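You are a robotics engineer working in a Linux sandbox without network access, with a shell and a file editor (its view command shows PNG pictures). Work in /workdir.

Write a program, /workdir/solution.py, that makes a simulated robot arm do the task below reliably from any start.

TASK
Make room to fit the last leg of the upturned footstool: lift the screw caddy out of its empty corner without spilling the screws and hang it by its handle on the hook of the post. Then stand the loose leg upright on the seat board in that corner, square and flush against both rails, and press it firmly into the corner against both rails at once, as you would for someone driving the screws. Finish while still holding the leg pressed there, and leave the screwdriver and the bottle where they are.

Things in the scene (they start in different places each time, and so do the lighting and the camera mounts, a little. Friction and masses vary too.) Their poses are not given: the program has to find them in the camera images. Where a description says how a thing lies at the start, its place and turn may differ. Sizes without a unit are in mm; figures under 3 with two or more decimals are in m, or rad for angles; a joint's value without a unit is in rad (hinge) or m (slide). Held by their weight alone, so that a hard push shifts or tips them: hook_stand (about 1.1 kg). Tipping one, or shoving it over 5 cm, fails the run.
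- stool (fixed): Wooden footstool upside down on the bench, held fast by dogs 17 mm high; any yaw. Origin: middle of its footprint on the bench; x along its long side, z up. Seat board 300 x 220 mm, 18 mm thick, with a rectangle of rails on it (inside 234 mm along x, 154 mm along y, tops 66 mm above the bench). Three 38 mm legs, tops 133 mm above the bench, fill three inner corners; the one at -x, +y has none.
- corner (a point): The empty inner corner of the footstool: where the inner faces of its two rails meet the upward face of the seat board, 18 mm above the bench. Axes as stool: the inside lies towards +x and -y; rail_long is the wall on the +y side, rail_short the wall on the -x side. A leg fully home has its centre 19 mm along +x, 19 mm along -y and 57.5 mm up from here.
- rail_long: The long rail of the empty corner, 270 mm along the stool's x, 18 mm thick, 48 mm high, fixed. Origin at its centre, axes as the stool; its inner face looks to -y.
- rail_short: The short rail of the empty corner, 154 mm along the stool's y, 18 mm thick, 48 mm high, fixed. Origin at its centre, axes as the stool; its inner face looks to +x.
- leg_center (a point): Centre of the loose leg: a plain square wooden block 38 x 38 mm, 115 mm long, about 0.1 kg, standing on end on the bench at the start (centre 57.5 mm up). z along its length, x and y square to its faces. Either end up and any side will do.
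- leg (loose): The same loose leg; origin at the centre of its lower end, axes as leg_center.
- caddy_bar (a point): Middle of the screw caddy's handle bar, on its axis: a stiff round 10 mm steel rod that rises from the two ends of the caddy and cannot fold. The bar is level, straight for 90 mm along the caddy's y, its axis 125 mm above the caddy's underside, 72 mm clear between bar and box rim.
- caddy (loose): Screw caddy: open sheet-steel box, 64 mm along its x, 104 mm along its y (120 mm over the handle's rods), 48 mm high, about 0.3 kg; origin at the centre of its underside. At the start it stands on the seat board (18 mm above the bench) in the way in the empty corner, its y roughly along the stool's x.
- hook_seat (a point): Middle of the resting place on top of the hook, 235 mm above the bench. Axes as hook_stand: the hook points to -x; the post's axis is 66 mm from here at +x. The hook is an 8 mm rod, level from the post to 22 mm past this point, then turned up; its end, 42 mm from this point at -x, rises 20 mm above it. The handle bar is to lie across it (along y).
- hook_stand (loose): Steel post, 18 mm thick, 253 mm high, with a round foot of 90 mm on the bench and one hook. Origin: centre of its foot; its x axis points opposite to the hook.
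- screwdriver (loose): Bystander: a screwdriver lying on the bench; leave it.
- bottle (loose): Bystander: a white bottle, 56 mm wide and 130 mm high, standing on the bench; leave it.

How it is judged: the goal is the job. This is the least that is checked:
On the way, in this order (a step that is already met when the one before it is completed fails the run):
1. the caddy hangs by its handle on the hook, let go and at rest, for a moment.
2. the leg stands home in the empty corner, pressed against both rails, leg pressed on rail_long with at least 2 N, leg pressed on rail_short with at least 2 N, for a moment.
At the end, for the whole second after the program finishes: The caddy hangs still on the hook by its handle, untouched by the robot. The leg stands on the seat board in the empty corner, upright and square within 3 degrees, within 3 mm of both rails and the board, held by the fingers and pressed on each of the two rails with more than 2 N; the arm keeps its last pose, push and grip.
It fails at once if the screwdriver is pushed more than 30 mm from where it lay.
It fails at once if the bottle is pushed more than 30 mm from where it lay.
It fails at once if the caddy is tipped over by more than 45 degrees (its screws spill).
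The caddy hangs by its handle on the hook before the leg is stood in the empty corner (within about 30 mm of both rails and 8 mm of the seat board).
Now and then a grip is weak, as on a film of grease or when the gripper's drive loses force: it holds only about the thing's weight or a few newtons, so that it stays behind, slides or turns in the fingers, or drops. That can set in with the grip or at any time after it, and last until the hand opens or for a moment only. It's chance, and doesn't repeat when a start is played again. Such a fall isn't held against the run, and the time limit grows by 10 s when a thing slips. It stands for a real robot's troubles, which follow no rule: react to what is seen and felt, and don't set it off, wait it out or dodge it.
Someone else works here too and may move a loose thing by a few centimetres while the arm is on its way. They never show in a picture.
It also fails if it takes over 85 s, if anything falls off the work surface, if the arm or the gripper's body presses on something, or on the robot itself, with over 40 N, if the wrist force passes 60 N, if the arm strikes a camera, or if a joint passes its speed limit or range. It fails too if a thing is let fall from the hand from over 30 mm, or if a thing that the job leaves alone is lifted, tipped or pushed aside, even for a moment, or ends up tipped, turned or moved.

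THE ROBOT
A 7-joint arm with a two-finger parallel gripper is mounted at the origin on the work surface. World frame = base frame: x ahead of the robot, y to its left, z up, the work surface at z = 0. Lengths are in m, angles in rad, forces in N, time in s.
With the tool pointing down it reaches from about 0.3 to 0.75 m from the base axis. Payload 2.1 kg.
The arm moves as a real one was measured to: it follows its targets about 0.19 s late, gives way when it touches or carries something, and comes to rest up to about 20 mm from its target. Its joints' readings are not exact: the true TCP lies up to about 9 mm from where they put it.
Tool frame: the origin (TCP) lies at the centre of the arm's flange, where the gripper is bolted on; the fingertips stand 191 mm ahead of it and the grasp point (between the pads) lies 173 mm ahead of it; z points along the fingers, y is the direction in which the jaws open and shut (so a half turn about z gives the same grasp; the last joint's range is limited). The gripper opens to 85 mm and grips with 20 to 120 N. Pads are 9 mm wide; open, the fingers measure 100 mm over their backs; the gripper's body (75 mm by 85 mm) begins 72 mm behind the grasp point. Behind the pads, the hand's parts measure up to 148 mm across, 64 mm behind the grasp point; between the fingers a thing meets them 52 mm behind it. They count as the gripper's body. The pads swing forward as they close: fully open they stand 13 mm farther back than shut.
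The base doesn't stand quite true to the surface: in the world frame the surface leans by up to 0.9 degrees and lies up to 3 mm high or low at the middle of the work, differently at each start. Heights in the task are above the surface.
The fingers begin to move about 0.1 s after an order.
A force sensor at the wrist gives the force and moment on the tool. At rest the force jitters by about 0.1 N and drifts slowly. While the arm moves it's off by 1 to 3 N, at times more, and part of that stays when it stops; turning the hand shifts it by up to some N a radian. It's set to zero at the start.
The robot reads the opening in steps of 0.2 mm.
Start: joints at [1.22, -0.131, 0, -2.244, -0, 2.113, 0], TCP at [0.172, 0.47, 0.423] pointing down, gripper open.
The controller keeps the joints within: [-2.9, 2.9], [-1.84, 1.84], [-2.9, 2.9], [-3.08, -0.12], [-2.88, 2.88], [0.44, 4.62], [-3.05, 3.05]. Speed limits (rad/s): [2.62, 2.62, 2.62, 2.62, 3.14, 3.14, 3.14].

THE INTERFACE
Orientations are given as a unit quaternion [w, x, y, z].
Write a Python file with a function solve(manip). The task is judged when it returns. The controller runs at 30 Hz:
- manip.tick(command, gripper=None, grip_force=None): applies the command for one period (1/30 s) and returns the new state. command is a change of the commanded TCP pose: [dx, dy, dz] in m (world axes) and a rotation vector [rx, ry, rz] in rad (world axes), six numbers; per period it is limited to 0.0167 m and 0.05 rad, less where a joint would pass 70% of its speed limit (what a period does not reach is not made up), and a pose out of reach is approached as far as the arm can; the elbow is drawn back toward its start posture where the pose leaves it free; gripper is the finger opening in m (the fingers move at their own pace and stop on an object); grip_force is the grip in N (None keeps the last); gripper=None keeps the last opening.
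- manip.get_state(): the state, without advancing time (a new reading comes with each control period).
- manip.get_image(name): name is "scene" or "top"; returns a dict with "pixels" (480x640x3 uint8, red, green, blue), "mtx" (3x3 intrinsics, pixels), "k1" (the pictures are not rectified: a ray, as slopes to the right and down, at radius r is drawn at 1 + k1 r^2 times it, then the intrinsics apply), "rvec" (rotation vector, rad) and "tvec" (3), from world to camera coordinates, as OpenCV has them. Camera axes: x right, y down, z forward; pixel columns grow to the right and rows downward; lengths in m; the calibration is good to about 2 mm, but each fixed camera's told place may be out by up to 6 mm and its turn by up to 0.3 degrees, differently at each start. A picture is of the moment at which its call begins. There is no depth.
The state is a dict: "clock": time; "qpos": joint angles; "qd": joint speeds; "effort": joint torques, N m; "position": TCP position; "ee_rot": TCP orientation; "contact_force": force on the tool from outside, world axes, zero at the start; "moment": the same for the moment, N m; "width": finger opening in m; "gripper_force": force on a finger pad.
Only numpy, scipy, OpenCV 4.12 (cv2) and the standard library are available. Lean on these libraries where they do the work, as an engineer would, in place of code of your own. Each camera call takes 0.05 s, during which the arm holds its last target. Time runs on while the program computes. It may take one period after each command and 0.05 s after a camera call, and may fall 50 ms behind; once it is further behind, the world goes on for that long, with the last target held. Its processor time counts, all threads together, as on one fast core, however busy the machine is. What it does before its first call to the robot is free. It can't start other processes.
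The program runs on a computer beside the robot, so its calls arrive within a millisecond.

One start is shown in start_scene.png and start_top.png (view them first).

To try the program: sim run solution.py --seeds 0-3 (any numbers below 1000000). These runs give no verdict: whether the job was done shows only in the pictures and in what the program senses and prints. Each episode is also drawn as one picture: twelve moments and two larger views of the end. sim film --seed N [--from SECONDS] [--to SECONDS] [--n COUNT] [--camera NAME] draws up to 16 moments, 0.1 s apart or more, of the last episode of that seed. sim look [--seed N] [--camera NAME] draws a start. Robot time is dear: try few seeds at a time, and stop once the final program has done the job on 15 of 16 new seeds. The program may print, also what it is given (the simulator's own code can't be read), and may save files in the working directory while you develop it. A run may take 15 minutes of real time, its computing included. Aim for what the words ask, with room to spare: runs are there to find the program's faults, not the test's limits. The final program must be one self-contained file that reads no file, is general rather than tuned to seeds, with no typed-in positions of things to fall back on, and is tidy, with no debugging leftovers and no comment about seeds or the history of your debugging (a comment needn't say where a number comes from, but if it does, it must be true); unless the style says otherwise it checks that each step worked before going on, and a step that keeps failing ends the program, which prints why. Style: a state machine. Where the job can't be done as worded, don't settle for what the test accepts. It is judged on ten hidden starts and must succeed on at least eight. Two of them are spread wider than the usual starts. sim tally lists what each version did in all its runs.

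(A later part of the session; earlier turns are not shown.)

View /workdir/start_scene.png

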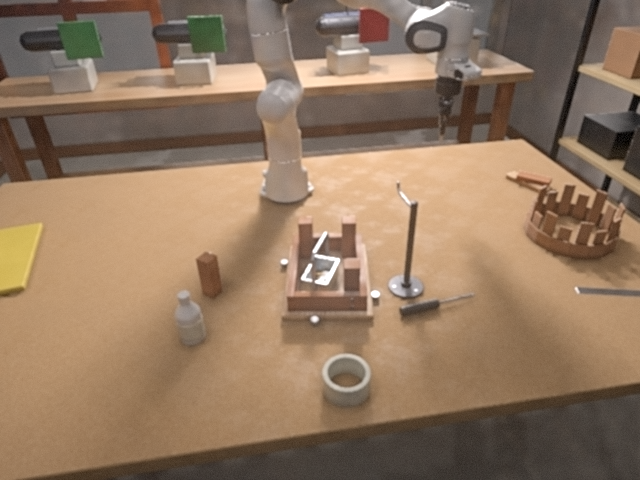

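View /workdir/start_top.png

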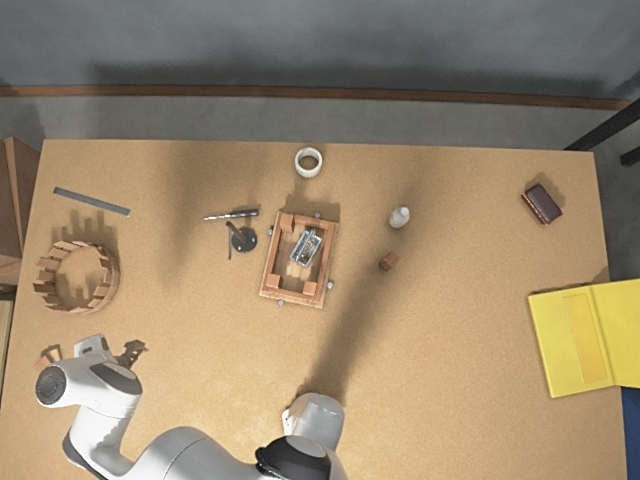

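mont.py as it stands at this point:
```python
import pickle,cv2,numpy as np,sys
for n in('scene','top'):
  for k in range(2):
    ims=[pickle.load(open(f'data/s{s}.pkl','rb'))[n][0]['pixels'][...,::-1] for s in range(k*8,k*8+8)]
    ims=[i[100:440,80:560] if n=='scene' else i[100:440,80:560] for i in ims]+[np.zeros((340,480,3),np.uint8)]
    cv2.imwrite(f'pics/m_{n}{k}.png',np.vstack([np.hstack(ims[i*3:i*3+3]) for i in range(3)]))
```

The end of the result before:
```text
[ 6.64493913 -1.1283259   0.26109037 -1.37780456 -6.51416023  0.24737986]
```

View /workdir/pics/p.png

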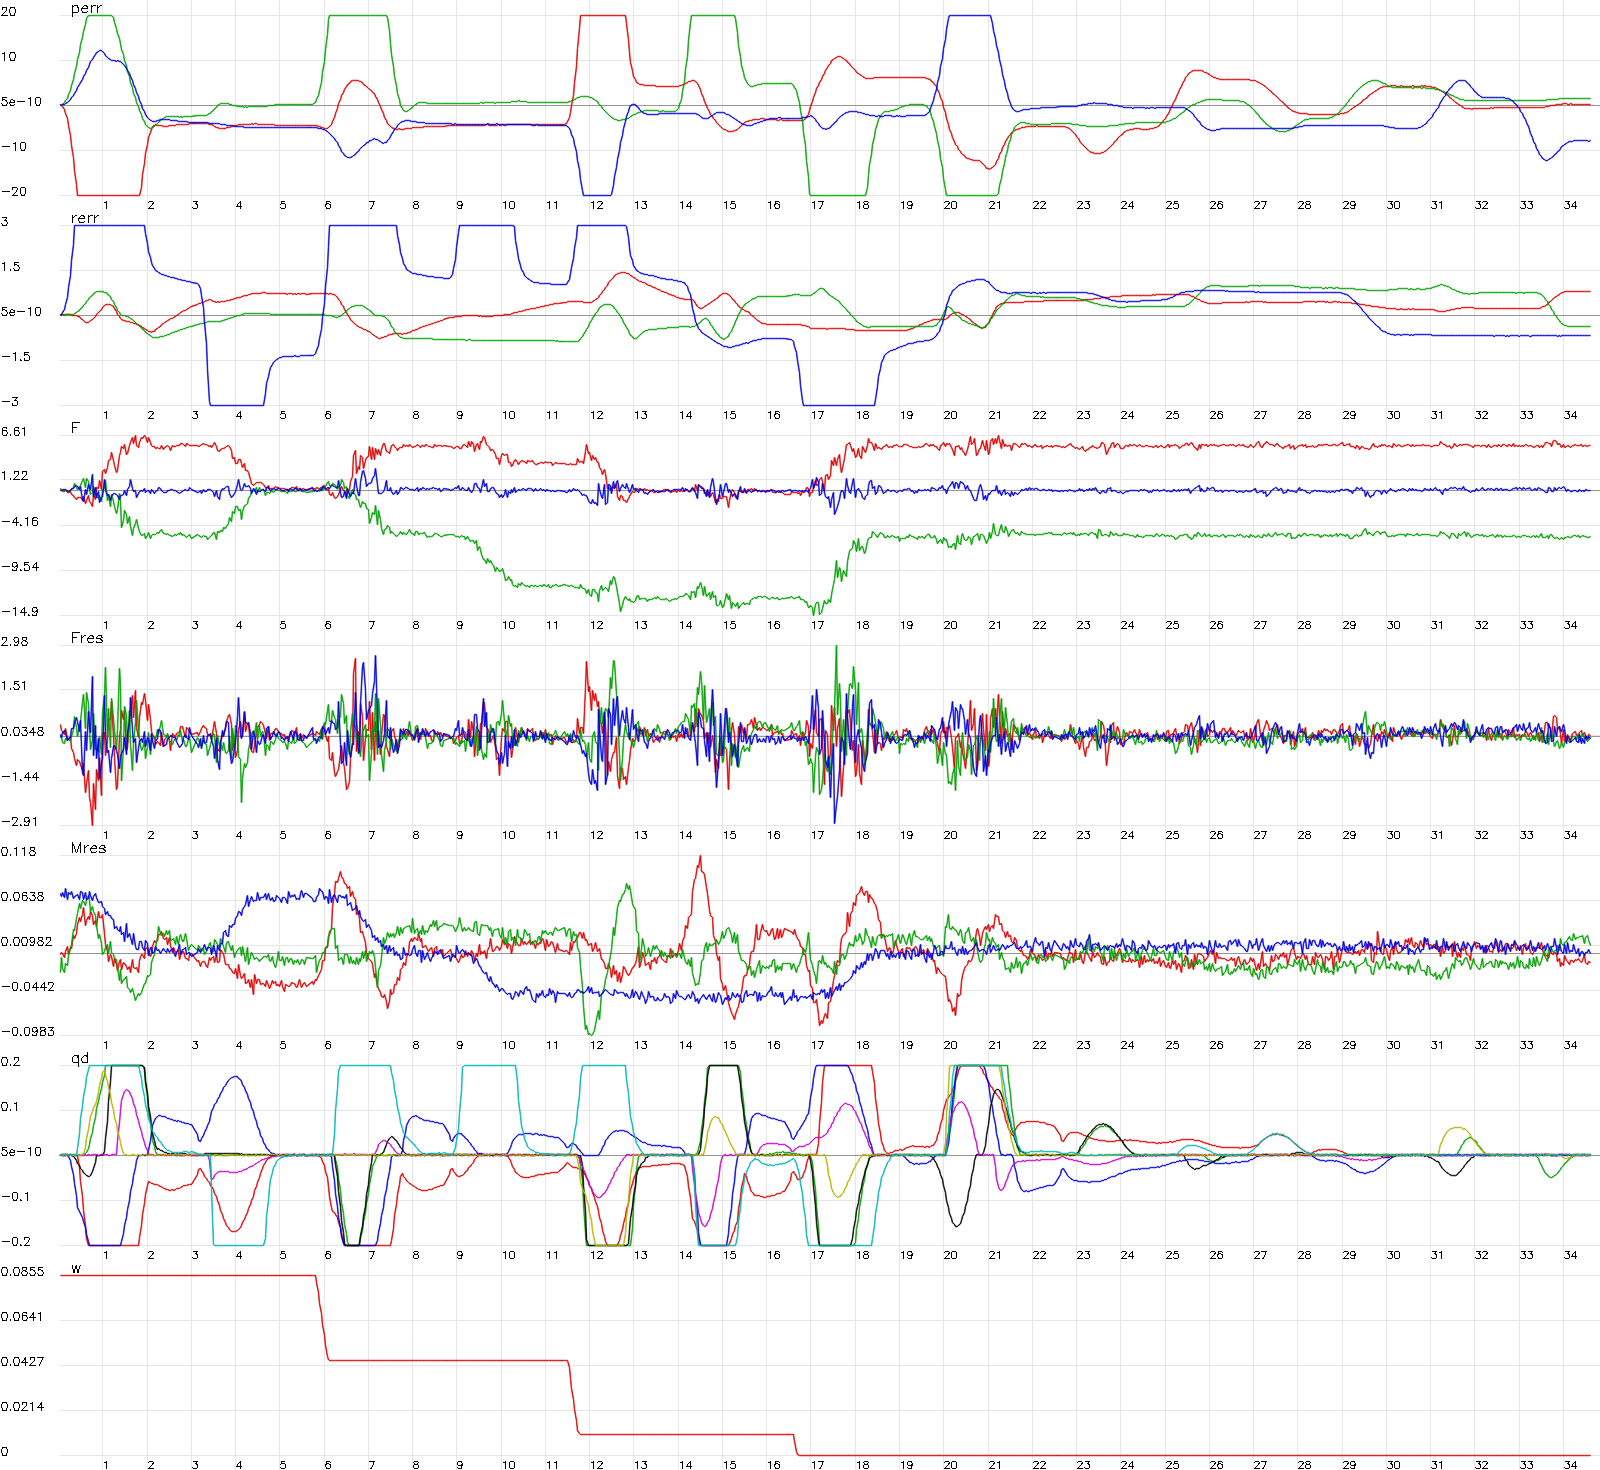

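```bash
cd /workdir; cat > vis.py <<'E'
"""Hang the screw caddy on its hook, then press the loose leg into the footstool's empty corner.

Things are found by fitting their edges to both camera pictures. The job itself is a state
machine (class Job); the last millimetres of each placing are done by touch.
"""
from collections import deque
from itertools import product

import cv2
import numpy as np
from scipy.optimize import minimize
from scipy.spatial.transform import Rotation

cv2.setNumThreads(1)
norm = np.linalg.norm
X, Y, Z = np.eye(3)

# Sizes of the things (m).
BOARD_TOP = 0.018
RAIL_TOP = 0.066
CORNER = np.array([-0.117, 0.077, BOARD_TOP])
LEG_SIDE = 0.038
LEG_LENGTH = 0.115
BAR_HEIGHT = 0.125
BAR_RADIUS = 0.005
HOOK_SEAT = np.array([-0.066, 0.0, 0.235])
HOOK_TIP = np.array([-0.108, 0.0, 0.251])


# ---------------------------------------------------------------- geometry

def turn(rotvec):
    return cv2.Rodrigues(np.asarray(rotvec, float))[0]


def rotvec_of(matrix):
    return Rotation.from_matrix(matrix).as_rotvec()


def wrap(angle, period=2 * np.pi):
    return (angle + period / 2) % period - period / 2


def unit(v):
    return v / (norm(v, axis=-1, keepdims=True) + 1e-12)


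def limited(v, size):
    return v * min(1.0, size / (norm(v) + 1e-12))


class Pose:
    def __init__(self, p=(0, 0, 0), R=np.eye(3)):
        self.p, self.R = np.array(p, float), R

    def __call__(self, points):
        return np.asarray(points) @ self.R.T + self.p

    def __mul__(self, other):
        return Pose(self(other.p), self.R @ other.R)

    def inverse(self):
        return Pose(-self.p @ self.R, self.R.T)

    def moved(self, shift, rotvec=(0, 0, 0)):
        """Shifted, and turned about its own origin, in world axes."""
        return Pose(self.p + shift, turn(rotvec) @ self.R)

    @property
    def yaw(self):
        return np.arctan2(self.R[1, 0], self.R[0, 0])


def hidden(points, eye, boxes):
    """Which points one of the boxes, each (pose, half sizes), hides from the eye."""
    if not boxes:
        return np.zeros(len(points), bool)
    R = np.array([pose.R for pose, _ in boxes])
    centre = np.array([pose.p for pose, _ in boxes])[:, None]
    half = np.array([size for _, size in boxes])[:, None] - 0.0003
    start, ray = (points - centre) @ R, unit(eye - points) @ R + 1e-9
    a, b = (-half - start) / ray, (half - start) / ray
    enter, leave = np.minimum(a, b).max(2), np.maximum(a, b).min(2)
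    return (leave > np.maximum(enter, 0)).any(0)


# ---------------------------------------------------------------- shapes

class Shape:
    """A thing's look: short pieces of edge, colourless spots, and boxes that block the view."""

    def __init__(self, piece):
        self.piece = piece
        self.edges = np.zeros((0, 8))  # middle, span, offset of a rod's outline, weight
        self.grey = np.zeros((0, 3))
        self.boxes = []

    def _pieces(self, a, b):
        a, b = np.array(a, float), np.array(b, float)
        n = max(1, round(norm(b - a) / self.piece))
        return a + np.outer((np.arange(n) + 0.5) / n, b - a), (b - a) / n

    def line(self, a, b, offset=0.0, weight=1.0):
        middles, span = self._pieces(a, b)
        self.edges = np.vstack([self.edges] + [np.r_[m, span, offset, weight] for m in middles])

    def grey_line(self, a, b):
        self.grey = np.vstack([self.grey, self._pieces(a, b)[0]])

    def rod(self, a, b, radius, weight=1.0):
        self.line(a, b, radius, weight)
        self.line(a, b, -radius, weight)
        self.grey_line(a, b)

    def circle(self, radius, z):
        ring = [(radius * np.cos(a), radius * np.sin(a), z) for a in np.linspace(0, 2 * np.pi, 17)]
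        for a, b in zip(ring, ring[1:]):
            self.line(a, b)

    def solid(self, centre, size):
        self.boxes.append((Pose(centre), np.array(size) / 2))

    def box(self, centre, size, weight=1.0):
        self.solid(centre, size)
        for axis, s, t in product(range(3), (-0.5, 0.5), (-0.5, 0.5)):
            ends = [centre + np.roll([e, s, t], axis) * size for e in (-0.5, 0.5)]
            self.line(*ends, weight=weight)

    def solids(self, pose):
        return [(pose * at, half) for at, half in self.boxes]


def stool_shape():
    shape = Shape(0.03)
    shape.box((0, 0, 0.009), (0.3, 0.22, 0.018), 0.7)
    for s in (-1, 1):
        shape.solid((0, s * 0.086, 0.042), (0.27, 0.018, 0.048))
        shape.solid((s * 0.126, 0, 0.042), (0.018, 0.19, 0.048))
        for (x, y), z in product(((0.135, 0.095), (0.117, 0.077)), (BOARD_TOP, RAIL_TOP)):
            shape.line((-x, s * y, z), (x, s * y, z))
            shape.line((s * x, -y, z), (s * x, y, z))
        for y in (-0.095, 0.095):
            shape.line((s * 0.135, y, BOARD_TOP), (s * 0.135, y, RAIL_TOP))
    for sx, sy in ((1, 1), (1, -1), (-1, -1)):
        shape.box((sx * 0.098, sy * 0.058, BOARD_TOP + LEG_LENGTH / 2),
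                  (LEG_SIDE, LEG_SIDE, LEG_LENGTH), 1.5)
    return shape


def leg_shape():
    """Origin at the leg's centre."""
    shape = Shape(0.019)
    shape.box((0, 0, 0), (LEG_SIDE, LEG_SIDE, LEG_LENGTH))
    return shape


def caddy_shape():
    """Origin at the middle of the handle bar."""
    shape = Shape(0.018)
    rim = 0.048 - BAR_HEIGHT
    shape.box((0, 0, rim - 0.024), (0.064, 0.104, 0.048))
    shape.rod((0, -0.045, 0), (0, 0.045, 0), BAR_RADIUS, 1.5)
    for s in (-1, 1):
        shape.rod((0, s * 0.055, -0.01), (0, s * 0.055, rim), BAR_RADIUS)
        shape.rod((0, s * 0.045, 0), (0, s * 0.055, -0.01), BAR_RADIUS)
        shape.grey_line((s * 0.028, -0.05, rim), (s * 0.028, 0.05, rim))
        shape.grey_line((-0.03, s * 0.048, rim), (0.03, s * 0.048, rim))
    return shape


def stand_shape(with_hook):
    shape = Shape(0.02)
    shape.circle(0.045, 0.007)
    shape.rod((0, 0, 0.03), (0, 0, 0.25), 0.009)
    shape.solid((0, 0, 0.126), (0.0, 0.0, 0.0))
    for s in (-0.025, 0.025):
        shape.grey_line((s, -0.03, 0.008), (s, 0.03, 0.008))
    if with_hook:
        bend = (-0.088, 0, 0.231)
        shape.rod((-0.01, 0, 0.231), bend, 0.004, 2.0)
        shape.rod(bend, HOOK_TIP, 0.004, 2.0)
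    return shape


def bottle_shape():
    shape = Shape(0.015)
    shape.rod((0, 0, 0.005), (0, 0, 0.085), 0.028)
    shape.rod((0, 0, 0.11), (0, 0, 0.13), 0.013)
    for x, y in product((-0.014, 0.014), repeat=2):
        shape.grey_line((x, y, 0.005), (x, y, 0.09))
    return shape


STOOL, LEG, CADDY, BOTTLE = stool_shape(), leg_shape(), caddy_shape(), bottle_shape()
POST, STAND = stand_shape(False), stand_shape(True)


# ---------------------------------------------------------------- vision

# Brightness, and two colour differences that count for more because shadows hardly change them.
OPPONENT = np.float32([[1 / 3, 1 / 3, 1 / 3], [2, -2, 0], [0, 1.5, -1.5]])
CHANCE = 0.2  # the match that a piece of edge finds in a wrong place


def sample(image, uv, how=cv2.INTER_LINEAR):
    flat = np.ascontiguousarray(uv, np.float32).reshape(len(uv), -1, 2)
    values = cv2.remap(image, flat, None, how, borderMode=cv2.BORDER_REPLICATE)
    return values.reshape(uv.shape[:-1] + image.shape[2:])


class View:
    """One camera's picture (the mean of some frames), with its calibration and feature maps."""

    def __init__(self, frames, shift=(0.0, 0.0)):
        first = frames[0]
        self.to_camera = Pose(np.ravel(first["tvec"]), turn(first["rvec"]))
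        self.eye = self.to_camera.inverse().p
        self.mtx, self.k1, self.shift = np.array(first["mtx"]), first["k1"], np.array(shift)
        self.rgb = sum(f["pixels"].astype(np.float32) for f in frames) / len(frames) + 12
        log = cv2.log(self.rgb)
        warmth = log[..., 0] - log[..., 2]
        bench = np.median(warmth[180:380:4, 120:520:4])
        self.grey = np.clip(1.6 * (0.85 - warmth / bench), 0, 1)
        smooth = cv2.GaussianBlur(cv2.transform(log, OPPONENT), (0, 0), 0.7)
        gx, gy = (cv2.Sobel(smooth, -1, *order, scale=0.25) for order in ((1, 0), (0, 1)))
        xx, xy, yy = (cv2.transform(g, np.ones((1, 3))) for g in (gx * gx, gx * gy, gy * gy))
        # Edge strength (saturating) and doubled direction, spread out for the coarse search.
        scale = 1 / (xx + yy + 0.1 ** 2)
        self.edge_field = cv2.GaussianBlur(cv2.merge([(xx - yy) * scale, 2 * xy * scale]), (0, 0), 1.0)

    def project(self, points):
        c = self.to_camera(points.reshape(-1, 3))
        x, y = c[:, 0] / c[:, 2], c[:, 1] / c[:, 2]
        bulge = 1 + self.k1 * (x * x + y * y)
        u = x * bulge * self.mtx[0, 0] + (self.mtx[0, 2] + self.shift[0])
        v = y * bulge * self.mtx[1, 1] + (self.mtx[1, 2] + self.shift[1])
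        return np.stack([u, v], -1).reshape(points.shape[:-1] + (2,))


class Outline:
    """What one view sees of a shape at a pose; it rates that pose and those near it."""

    def __init__(self, shape, pose, view, blockers=()):
        self.view, self.pose = view, pose
        middle, span, offset, weight = np.split(shape.edges, [3, 6, 7], axis=1)
        middle = middle + offset * unit(np.cross(span, pose.inverse()(view.eye) - middle))
        boxes = shape.solids(pose) + list(blockers)
        seen = ~hidden(pose(np.vstack([middle, shape.grey])), view.eye, boxes)
        seen, grey_seen = seen[:len(middle)], seen[len(middle):]
        self.grey, self.middle = shape.grey[grey_seen], middle[seen]
        self.points = self.middle + np.linspace(-0.36, 0.36, 4)[:, None, None] * span[seen]
        uv = view.project(pose(self.points))
        along = uv[-1] - uv[0]
        self.normal = unit(along)[:, ::-1] * [1, -1]
        self.weight = weight[seen, 0] * np.minimum(norm(along, axis=1) / (200 * shape.piece), 1)
        self.total = self.weight.sum() + len(self.grey)

    def coarse(self, shifts):
        """Evidence for the pose moved by each of many shifts."""
        score = np.full(len(shifts), -CHANCE * self.total)
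        if len(self.middle):
            uv = self.view.project(self.pose(self.middle) + shifts[:, None])
            nx, ny = self.normal.T
            wanted = np.c_[nx * nx - ny * ny, 2 * nx * ny] * self.weight[:, None]
            score += sample(self.view.edge_field, uv).reshape(len(shifts), -1) @ wanted.ravel()
        if len(self.grey):
            uv = self.view.project(self.pose(self.grey) + shifts[:, None])
            score += sample(self.view.grey, uv).sum(1)
        return score

    def fine(self, pose):
        """Evidence for one pose, sharp to a fraction of a pixel."""
        score = -CHANCE * self.total
        if len(self.middle):
            uv = self.view.project(pose(self.points))
            sides = np.stack([uv + 0.8 * self.normal, uv - 0.8 * self.normal])
            a, b = sample(self.view.rgb, sides, cv2.INTER_CUBIC).sum(1)
            step = norm((2 * (a - b) / (a + b)) @ OPPONENT.T, axis=1)
            score += self.weight @ (step / (step + 0.15))
        if len(self.grey):
            score += sample(self.view.grey, self.view.project(pose(self.grey))[None]).sum()
        return score


class Fit:
    """A fitted pose, the evidence for it, and the mean match (0 to 1) of what is in sight."""

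    def __init__(self, shape, pose, views, blockers=()):
        outlines = [Outline(shape, pose, view, blockers) for view in views]
        self.pose = pose
        self.score = sum(o.fine(pose) for o in outlines)
        self.match = CHANCE + self.score / max(sum(o.total for o in outlines), 1)


def freedoms(shifts, turns=(), angle=0.06):
    """First steps of a fit, as rows of (shift, rotation vector)."""
    return np.array([np.r_[0.003 * s, 0, 0, 0] for s in shifts] + [np.r_[0, 0, 0, angle * t] for t in turns])


ON_PLANE = freedoms((X, Y), (Z,))
UPRIGHT = freedoms((X, Y, Z), (Z,))
FREE = freedoms((X, Y, Z), (X, Y, Z))


def refine(shape, pose, views, free=ON_PLANE, blockers=(), tolerance=0.08):
    outlines = [Outline(shape, pose, view, blockers) for view in views]

    def at(x):
        step = x @ free
        return pose.moved(step[:3], step[3:])

    def cost(x):
        trial = at(x)
        return -sum(o.fine(trial) for o in outlines)

    n = len(free)
    options = dict(initial_simplex=np.vstack([np.zeros(n), np.eye(n)]), xatol=tolerance, fatol=1, maxfev=50 * n)
    return Fit(shape, at(minimize(cost, np.zeros(n), method="Nelder-Mead", options=options).x), views, blockers)


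def search(shape, places, rotations, views, free=ON_PLANE, blockers=(), tries=4):
    """The best fit among all places and rotations: rate them coarsely, then refine the best few."""
    tile_of = ((places - places.min(0)) // 0.2) @ [1, 100, 0]
    found = []
    for tile, R in product([places[tile_of == t] for t in np.unique(tile_of)], rotations):
        pose = Pose(tile.mean(0), R)
        score = sum(Outline(shape, pose, view, blockers).coarse(tile - pose.p) for view in views)
        found.append((score.max(), Pose(tile[score.argmax()], R)))
    found.sort(key=lambda f: -f[0])
    fits = [refine(shape, pose, views, free, blockers, 0.3) for _, pose in found[:tries]]
    return refine(shape, max(fits, key=lambda f: f.score).pose, views, free, blockers)


def grid(centre, reach, step):
    ticks = np.arange(-round(reach / step), round(reach / step) + 1) * step
    return centre + np.stack(np.meshgrid(ticks, ticks, [0.0]), -1).reshape(-1, 3)


def yaws(period, count, first=np.eye(3)):
    return [turn(Z * period * i / count) @ first for i in range(count)]


def workspace(z, step):
    """Places ahead of the robot and within its reach, with a margin."""
    places = grid(Z * z, 0.84, step)
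    radius = norm(places[:, :2], axis=1)
    return places[(radius > 0.25) & (radius < 0.84) & (places[:, 0] > 0.15) & (abs(places[:, 1]) < 0.62)]


def busyness(places, views, pixels):
    """How full of edges the pictures are around each place, in the view where that is least."""
    maps = [cv2.blur(cv2.magnitude(*cv2.split(v.edge_field)), (pixels, pixels)) for v in views]
    spots = [np.clip(v.project(places).round().astype(int), 0, (639, 479)) for v in views]
    return np.min([m[uv[:, 1], uv[:, 0]] for m, uv in zip(maps, spots)], axis=0)


def over_stool(stool, places, margin=0.0):
    return (abs(stool.inverse()(places)[..., :2]) < np.array([0.15, 0.11]) + margin).all(-1)


def bench_places(views, stool, z):
    """Places beside the stool where both pictures show something."""
    places = workspace(stool.p[2] + z, 0.006)
    places = places[~over_stool(stool, places, 0.01)]
    busy = busyness(places, views, 19)
    return places[busy >= np.quantile(busy, 0.8)]


def find_stool(views):
    """Fit the stool, and shift the two views so that they agree about it."""
    places = workspace(0.04, 0.015)
    centre = places[busyness(places, views, 71).argmax()] * [1, 1, 0]
    rough = search(STOOL, grid(centre, 0.056, 0.008), yaws(2 * np.pi, 60), views, UPRIGHT, tries=3).pose
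    ends = [refine(STOOL, rough.moved(0, Z * a), views, UPRIGHT) for a in (0, np.pi)]
    pose = max(ends, key=lambda f: f.score).pose
    across = [np.linalg.svd([pose.p - view.eye])[2][1:] for view in views]
    seen = [refine(STOOL, pose, [view], freedoms(axes)).pose.p for view, axes in zip(views, across)]
    # The point nearest to both sight lines and, with twice their weight, to the bench.
    rows = np.vstack(across + [2 * Z])
    origin = np.linalg.lstsq(rows, np.r_[across[0] @ seen[0], across[1] @ seen[1], 0], rcond=None)[0]
    for view, p in zip(views, seen):
        view.shift = view.shift + view.project(p) - view.project(origin)
    return refine(STOOL, Pose(origin, pose.R), views, freedoms((X, Y), (Z,), 0.02))


def find_stand(views, places, blockers=()):
    post = search(POST, places, [np.eye(3)], views, freedoms((X, Y)), blockers, tries=2).pose
    return search(STAND, post.p[None], yaws(2 * np.pi, 60), views, UPRIGHT, blockers, tries=3)


def find_bottle(views, places):
    return search(BOTTLE, places, [np.eye(3)], views, freedoms((X, Y)), tries=2)


def bottle_solids(bottle):
    return [(bottle.moved(0.05 * Z), np.array([0.026, 0.028, 0.05])),
            (bottle.moved(0.115 * Z), np.array([0.014, 0.015, 0.017]))]
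E
sed -i '/shape.solid((0, 0, 0.126)/d' vis.py
cat > tv.py <<'E'
import os;os.environ['OPENBLAS_NUM_THREADS']='1'
import pickle,sys,time
from vis import *
def crop(v,shape,pose,size,bl=(),out=240,c=None):
    o=Outline(shape,pose,v,bl); uv=v.project(pose(o.points)); a=v.project(pose(shape.edges[:,:3]));c=(a.max(0)+a.min(0))/2;k=out/size
    M=np.array([[k,0,out/2-k*c[0]],[0,k,out/2-k*c[1]]]);im=cv2.warpAffine((v.rgb-12)[...,::-1].clip(0,255).astype(np.uint8),M,(out,out),flags=cv2.INTER_CUBIC)
    for a,b in zip(uv[1],uv[2]): cv2.line(im,tuple((16*(M@np.r_[a,1])).astype(int)),tuple((16*(M@np.r_[b,1])).astype(int)),(0,255,0),1,cv2.LINE_AA,4)
    return im
def one(s):
    d=pickle.load(open(f'data/s{s}.pkl','rb'));T=[time.process_time()];t=lambda:T.append(time.process_time())
    V=[View(d[n]) for n in('scene','top')];t()
    st=find_stool(V);t();pl=bench_places(V,st.pose,0)
    h=find_stand(V,pl);t();b=find_bottle(V,pl[norm((pl-h.pose.p)[:,:2],axis=1)>.06]);t()
    bl=STOOL.solids(st.pose)
    P=grid(st.pose.p+Z*.143,.095,.005);P=P[over_stool(st.pose,P,-.058)]
    c=search(CADDY,P,yaws(np.pi,24),V,blockers=bl);t()
    pl=bench_places(V,st.pose,.0575);pl=pl[(norm((pl-h.pose.p)[:,:2],axis=1)>.055)&(norm((pl-b.pose.p)[:,:2],axis=1)>.04)]
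    l0=search(LEG,pl,yaws(np.pi/2,4),V,tries=6);t();bl2=bl+bottle_solids(b.pose)
    l=search(LEG,grid(l0.pose.p,.009,.003),yaws(np.pi/2,9),V,UPRIGHT,bl2);t()
    f=lambda x:'(%.3f %.3f %.3f %4.0f m%.2f s%.0f)'%(*x.pose.p,np.degrees(x.pose.yaw),x.match,x.score)
    def dis(sh,x,bl):
        r=[refine(sh,x.pose,[v],blockers=bl).pose for v in V];return '%.1fmm %.1f %.1f|'%(norm(r[0].p-r[1].p)*1e3,*[np.degrees(wrap(q.yaw-x.pose.yaw)) for q in r])
    print(s,*map(f,(st,h,b,c,l)),'\n    ',np.diff(T).round(2),V[0].shift.round(1),V[1].shift.round(1),dis(STOOL,st,()),dis(STAND,h,()),dis(CADDY,c,bl),dis(LEG,l,bl2),flush=True)
    return np.hstack([crop(v,sh,x.pose,sz,b_) for sh,x,sz,b_ in((STOOL,st,140,()),(STAND,h,140,()),(CADDY,c,70,bl),(LEG,l,56,bl2)) for v in V])
if __name__=='__main__':
    from multiprocessing import Pool
    S=list(range(int(sys.argv[1]),int(sys.argv[2])));r=Pool(4).map(one,S)
    for k in range(0,len(r),8): cv2.imwrite(f'pics/v{k//8}.png',np.vstack(r[k:k+8]))
E
python3 tv.py 0 16
```

View /workdir/pics/v0.png

View /workdir/pics/v1.png

```text
3 (0.583 -0.066 -0.000   29 m0.55 s104) (0.572 -0.388 -0.000   13 m0.55 s50) (0.683 -0.336 -0.000    0 m0.77 s44) (0.590 -0.052 0.143   88 m0.70 s80) (0.596 0.356 0.056   62 m0.56 s16) 
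     [0.08 0.28 0.09 0.02 0.15 0.09 0.03] [0.6 0.7] [0.4 0.4] 0.3mm 0.4 -0.1| 5.5mm -0.1 -0.8| 6.9mm 0.6 -1.7| 1.6mm 1.1 5.2|
2 (0.563 0.035 0.000 -147 m0.57 s112) (0.417 -0.273 -0.003  -16 m0.60 s56) (0.653 -0.264 0.000    0 m0.80 s46) (0.611 0.031 0.143  115 m0.68 s86) (0.547 0.269 0.059   54 m0.53 s15) 
     [0.08 0.28 0.09 0.03 0.16 0.08 0.04] [ 0.4 -0.5] [ 0.3 -0.2] 0.7mm -0.0 -0.1| 2.6mm -1.0 1.5| 5.7mm 0.4 1.4| 5.9mm 3.7 -9.1|
0 (0.570 -0.060 0.000 -174 m0.48 s84) (0.520 -0.368 0.001   -6 m0.56 s52) (0.692 -0.263 0.000    0 m0.77 s44) (0.618 -0.089 0.143   99 m0.67 s84) (0.551 0.310 0.061   87 m0.47 s13) 
     [0.07 0.29 0.09 0.03 0.18 0.09 0.04] [ 0.1 -0.1] [ 0.1 -0. ] 1.5mm 0.1 -0.1| 12.8mm 3.5 0.2| 13.3mm 0.1 0.5| 2.9mm 1.3 -7.1|
1 (0.590 0.015 0.000  161 m0.45 s74) (0.577 0.405 -0.013    6 m0.57 s53) (0.640 -0.264 0.000    0 m0.81 s47) (0.603 0.002 0.143   81 m0.61 s70) (0.459 0.113 0.020   80 m0.44 s3) 
     [0.08 0.29 0.1  0.02 0.17 0.09 0.06] [ 0.1 -0.8] [ 0.1 -0.4] 6.4mm 0.0 0.1| 4.4mm 1.4 -2.2| 19.0mm 0.2 -0.2| 0.2mm 0.0 -0.4|
4 (0.580 -0.067 0.001 -151 m0.53 s100) (0.623 0.252 0.002  -12 m0.58 s53) (0.714 -0.258 0.001    0 m0.79 s45) (0.563 -0.066 0.144  146 m0.63 s82) (0.480 -0.399 0.058   62 m0.50 s14) 
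     [0.03 0.27 0.09 0.02 0.16 0.08 0.03] [ 0. -1.] [ 0.1 -0.4] 0.2mm 0.0 -0.1| 2.1mm -0.1 -0.6| 2.0mm 1.2 -1.5| 1.9mm 3.6 -0.5|
5 (0.542 0.090 -0.000  -77 m0.53 s96) (0.588 -0.384 -0.005  -20 m0.59 s57) (0.691 -0.278 -0.000    0 m0.79 s45) (0.550 0.108 0.143    5 m0.65 s81) (0.439 0.394 0.063   18 m0.58 s19) 
     [0.03 0.27 0.1  0.02 0.16 0.08 0.04] [-0.4  0.1] [-0.3  0. ] 0.6mm 0.1 -0.3| 6.2mm 1.1 1.2| 3.2mm 4.6 -0.2| 1.8mm -4.5 1.5|
6 (0.581 0.102 -0.000  -45 m0.55 s104) (0.573 -0.412 0.001   28 m0.57 s53) (0.668 -0.284 -0.000    0 m0.70 s38) (0.578 0.144 0.143   43 m0.65 s73) (0.647 0.283 0.057   50 m0.51 s15) 
     [0.03 0.28 0.09 0.03 0.16 0.08 0.04] [0.3 0.5] [0.2 0.3] 0.6mm -0.1 -0.2| 1.0mm -0.1 0.4| 5.3mm -0.9 0.2| 1.7mm 2.1 -7.8|
7 (0.502 -0.007 0.001  -99 m0.54 s97) (0.634 0.236 -0.002  -28 m0.55 s49) (0.674 -0.272 0.001    0 m0.77 s44) (0.512 0.019 0.144  154 m0.66 s83) (0.591 -0.329 0.054   44 m0.49 s13) 
     [0.03 0.28 0.09 0.03 0.16 0.08 0.04] [ 0.8 -1.1] [ 0.8 -0.4] 0.6mm 0.0 -0.1| 0.5mm -0.1 0.4| 5.8mm 0.7 0.5| 1.7mm -1.0 -1.9|
8 (0.557 0.080 -0.001  104 m0.54 s100) (0.499 -0.286 0.004  -14 m0.58 s54) (0.648 -0.293 -0.001    0 m0.68 s37) (0.558 0.077 0.142  103 m0.73 s89) (0.535 0.342 0.056   66 m0.58 s17) 
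     [0.03 0.29 0.09 0.02 0.16 0.09 0.04] [0.5 1.8] [0.2 0.9] 0.4mm -0.0 0.0| 0.2mm -0.4 0.1| 1.5mm 0.1 0.6| 1.1mm -3.2 -0.9|
9 (0.521 -0.114 0.001  100 m0.51 s89) (0.595 -0.406 -0.001  -30 m0.59 s57) (0.695 -0.285 0.001    0 m0.77 s44) (0.516 -0.154 0.144   22 m0.67 s76) (0.499 0.357 0.057   42 m0.55 s17) 
     [0.05 0.28 0.09 0.02 0.16 0.09 0.03] [ 0.1 -1.2] [ 0.1 -0.6] 0.6mm 0.1 0.0| 1.1mm 0.2 -0.0| 4.5mm 2.1 -0.2| 2.5mm 3.3 -4.4|
11 (0.530 -0.086 -0.001 -170 m0.59 s115) (0.489 0.428 -0.002   -2 m0.56 s51) (0.651 -0.332 -0.001    0 m0.77 s44) (0.546 -0.079 0.142  146 m0.69 s86) (0.424 -0.413 0.059   33 m0.56 s17) 
     [0.03 0.29 0.08 0.02 0.16 0.09 0.04] [-0.9  1.1] [-0.8  0.5] 0.7mm -0.1 0.2| 1.7mm -0.4 -0.3| 1.5mm 0.3 0.1| 2.1mm -3.2 2.8|
10 (0.510 -0.103 -0.000 -126 m0.50 s89) (0.517 0.394 0.009   14 m0.57 s53) (0.661 -0.282 -0.000    0 m0.71 s39) (0.556 -0.083 0.143  148 m0.68 s83) (0.599 -0.357 0.054    3 m0.54 s16) 
     [0.04 0.28 0.08 0.03 0.16 0.09 0.04] [1.2 0.6] [0.8 0.3] 0.0mm 0.0 0.0| 3.6mm -0.3 -0.4| 4.4mm -0.9 0.1| 1.6mm 0.1 0.7|
12 (0.473 0.053 -0.001 -116 m0.52 s93) (0.621 0.353 0.000   -1 m0.58 s55) (0.683 -0.254 -0.001    0 m0.79 s45) (0.479 0.058 0.142  -12 m0.68 s87) (0.589 -0.389 0.061  -11 m0.52 s16) 
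     [0.03 0.27 0.09 0.03 0.15 0.1  0.04] [-0.3  1.7] [-0.3  0.8] 0.5mm -0.4 0.2| 1.1mm 0.7 1.9| 0.5mm 0.0 -0.2| 1.6mm -0.7 3.6|
13 (0.485 0.080 0.000  -86 m0.51 s92) (0.558 0.408 0.003   16 m0.57 s54) (0.655 -0.260 0.000    0 m0.80 s46) (0.498 0.120 0.143  169 m0.73 s90) (0.390 -0.220 0.058   58 m0.47 s13) 
     [0.03 0.27 0.08 0.02 0.15 0.09 0.03] [-0.6 -0.5] [-0.4 -0.3] 0.3mm 0.3 -0.1| 2.5mm 0.1 0.1| 7.2mm 1.2 0.7| 4.1mm -1.4 -4.5|
14 (0.547 0.057 -0.000  130 m0.51 s92) (0.580 0.393 0.002    7 m0.57 s54) (0.707 -0.311 -0.000    0 m0.77 s44) (0.563 0.047 0.143   52 m0.68 s79) (0.621 -0.333 0.058   18 m0.51 s11) 
     [0.03 0.29 0.08 0.02 0.16 0.09 0.04] [-0.2  0.4] [-0.2  0.1] 1.2mm -0.1 0.4| 5.6mm -3.6 -0.1| 4.9mm 0.3 -0.3| 1.2mm -1.6 3.4|
15 (0.502 -0.037 -0.001 -164 m0.51 s93) (0.434 0.313 0.001   17 m0.54 s48) (0.716 -0.260 -0.001    0 m0.82 s48) (0.507 -0.034 0.142   62 m0.69 s91) (0.562 -0.344 0.054   38 m0.49 s14) 
     [0.03 0.29 0.09 0.02 0.16 0.09 0.04] [-0.4  1.6] [-0.4  0.7] 0.2mm 0.0 -0.0| 2.8mm -0.7 1.3| 1.9mm 0.3 -0.1| 1.5mm 1.4 -0.2|
```

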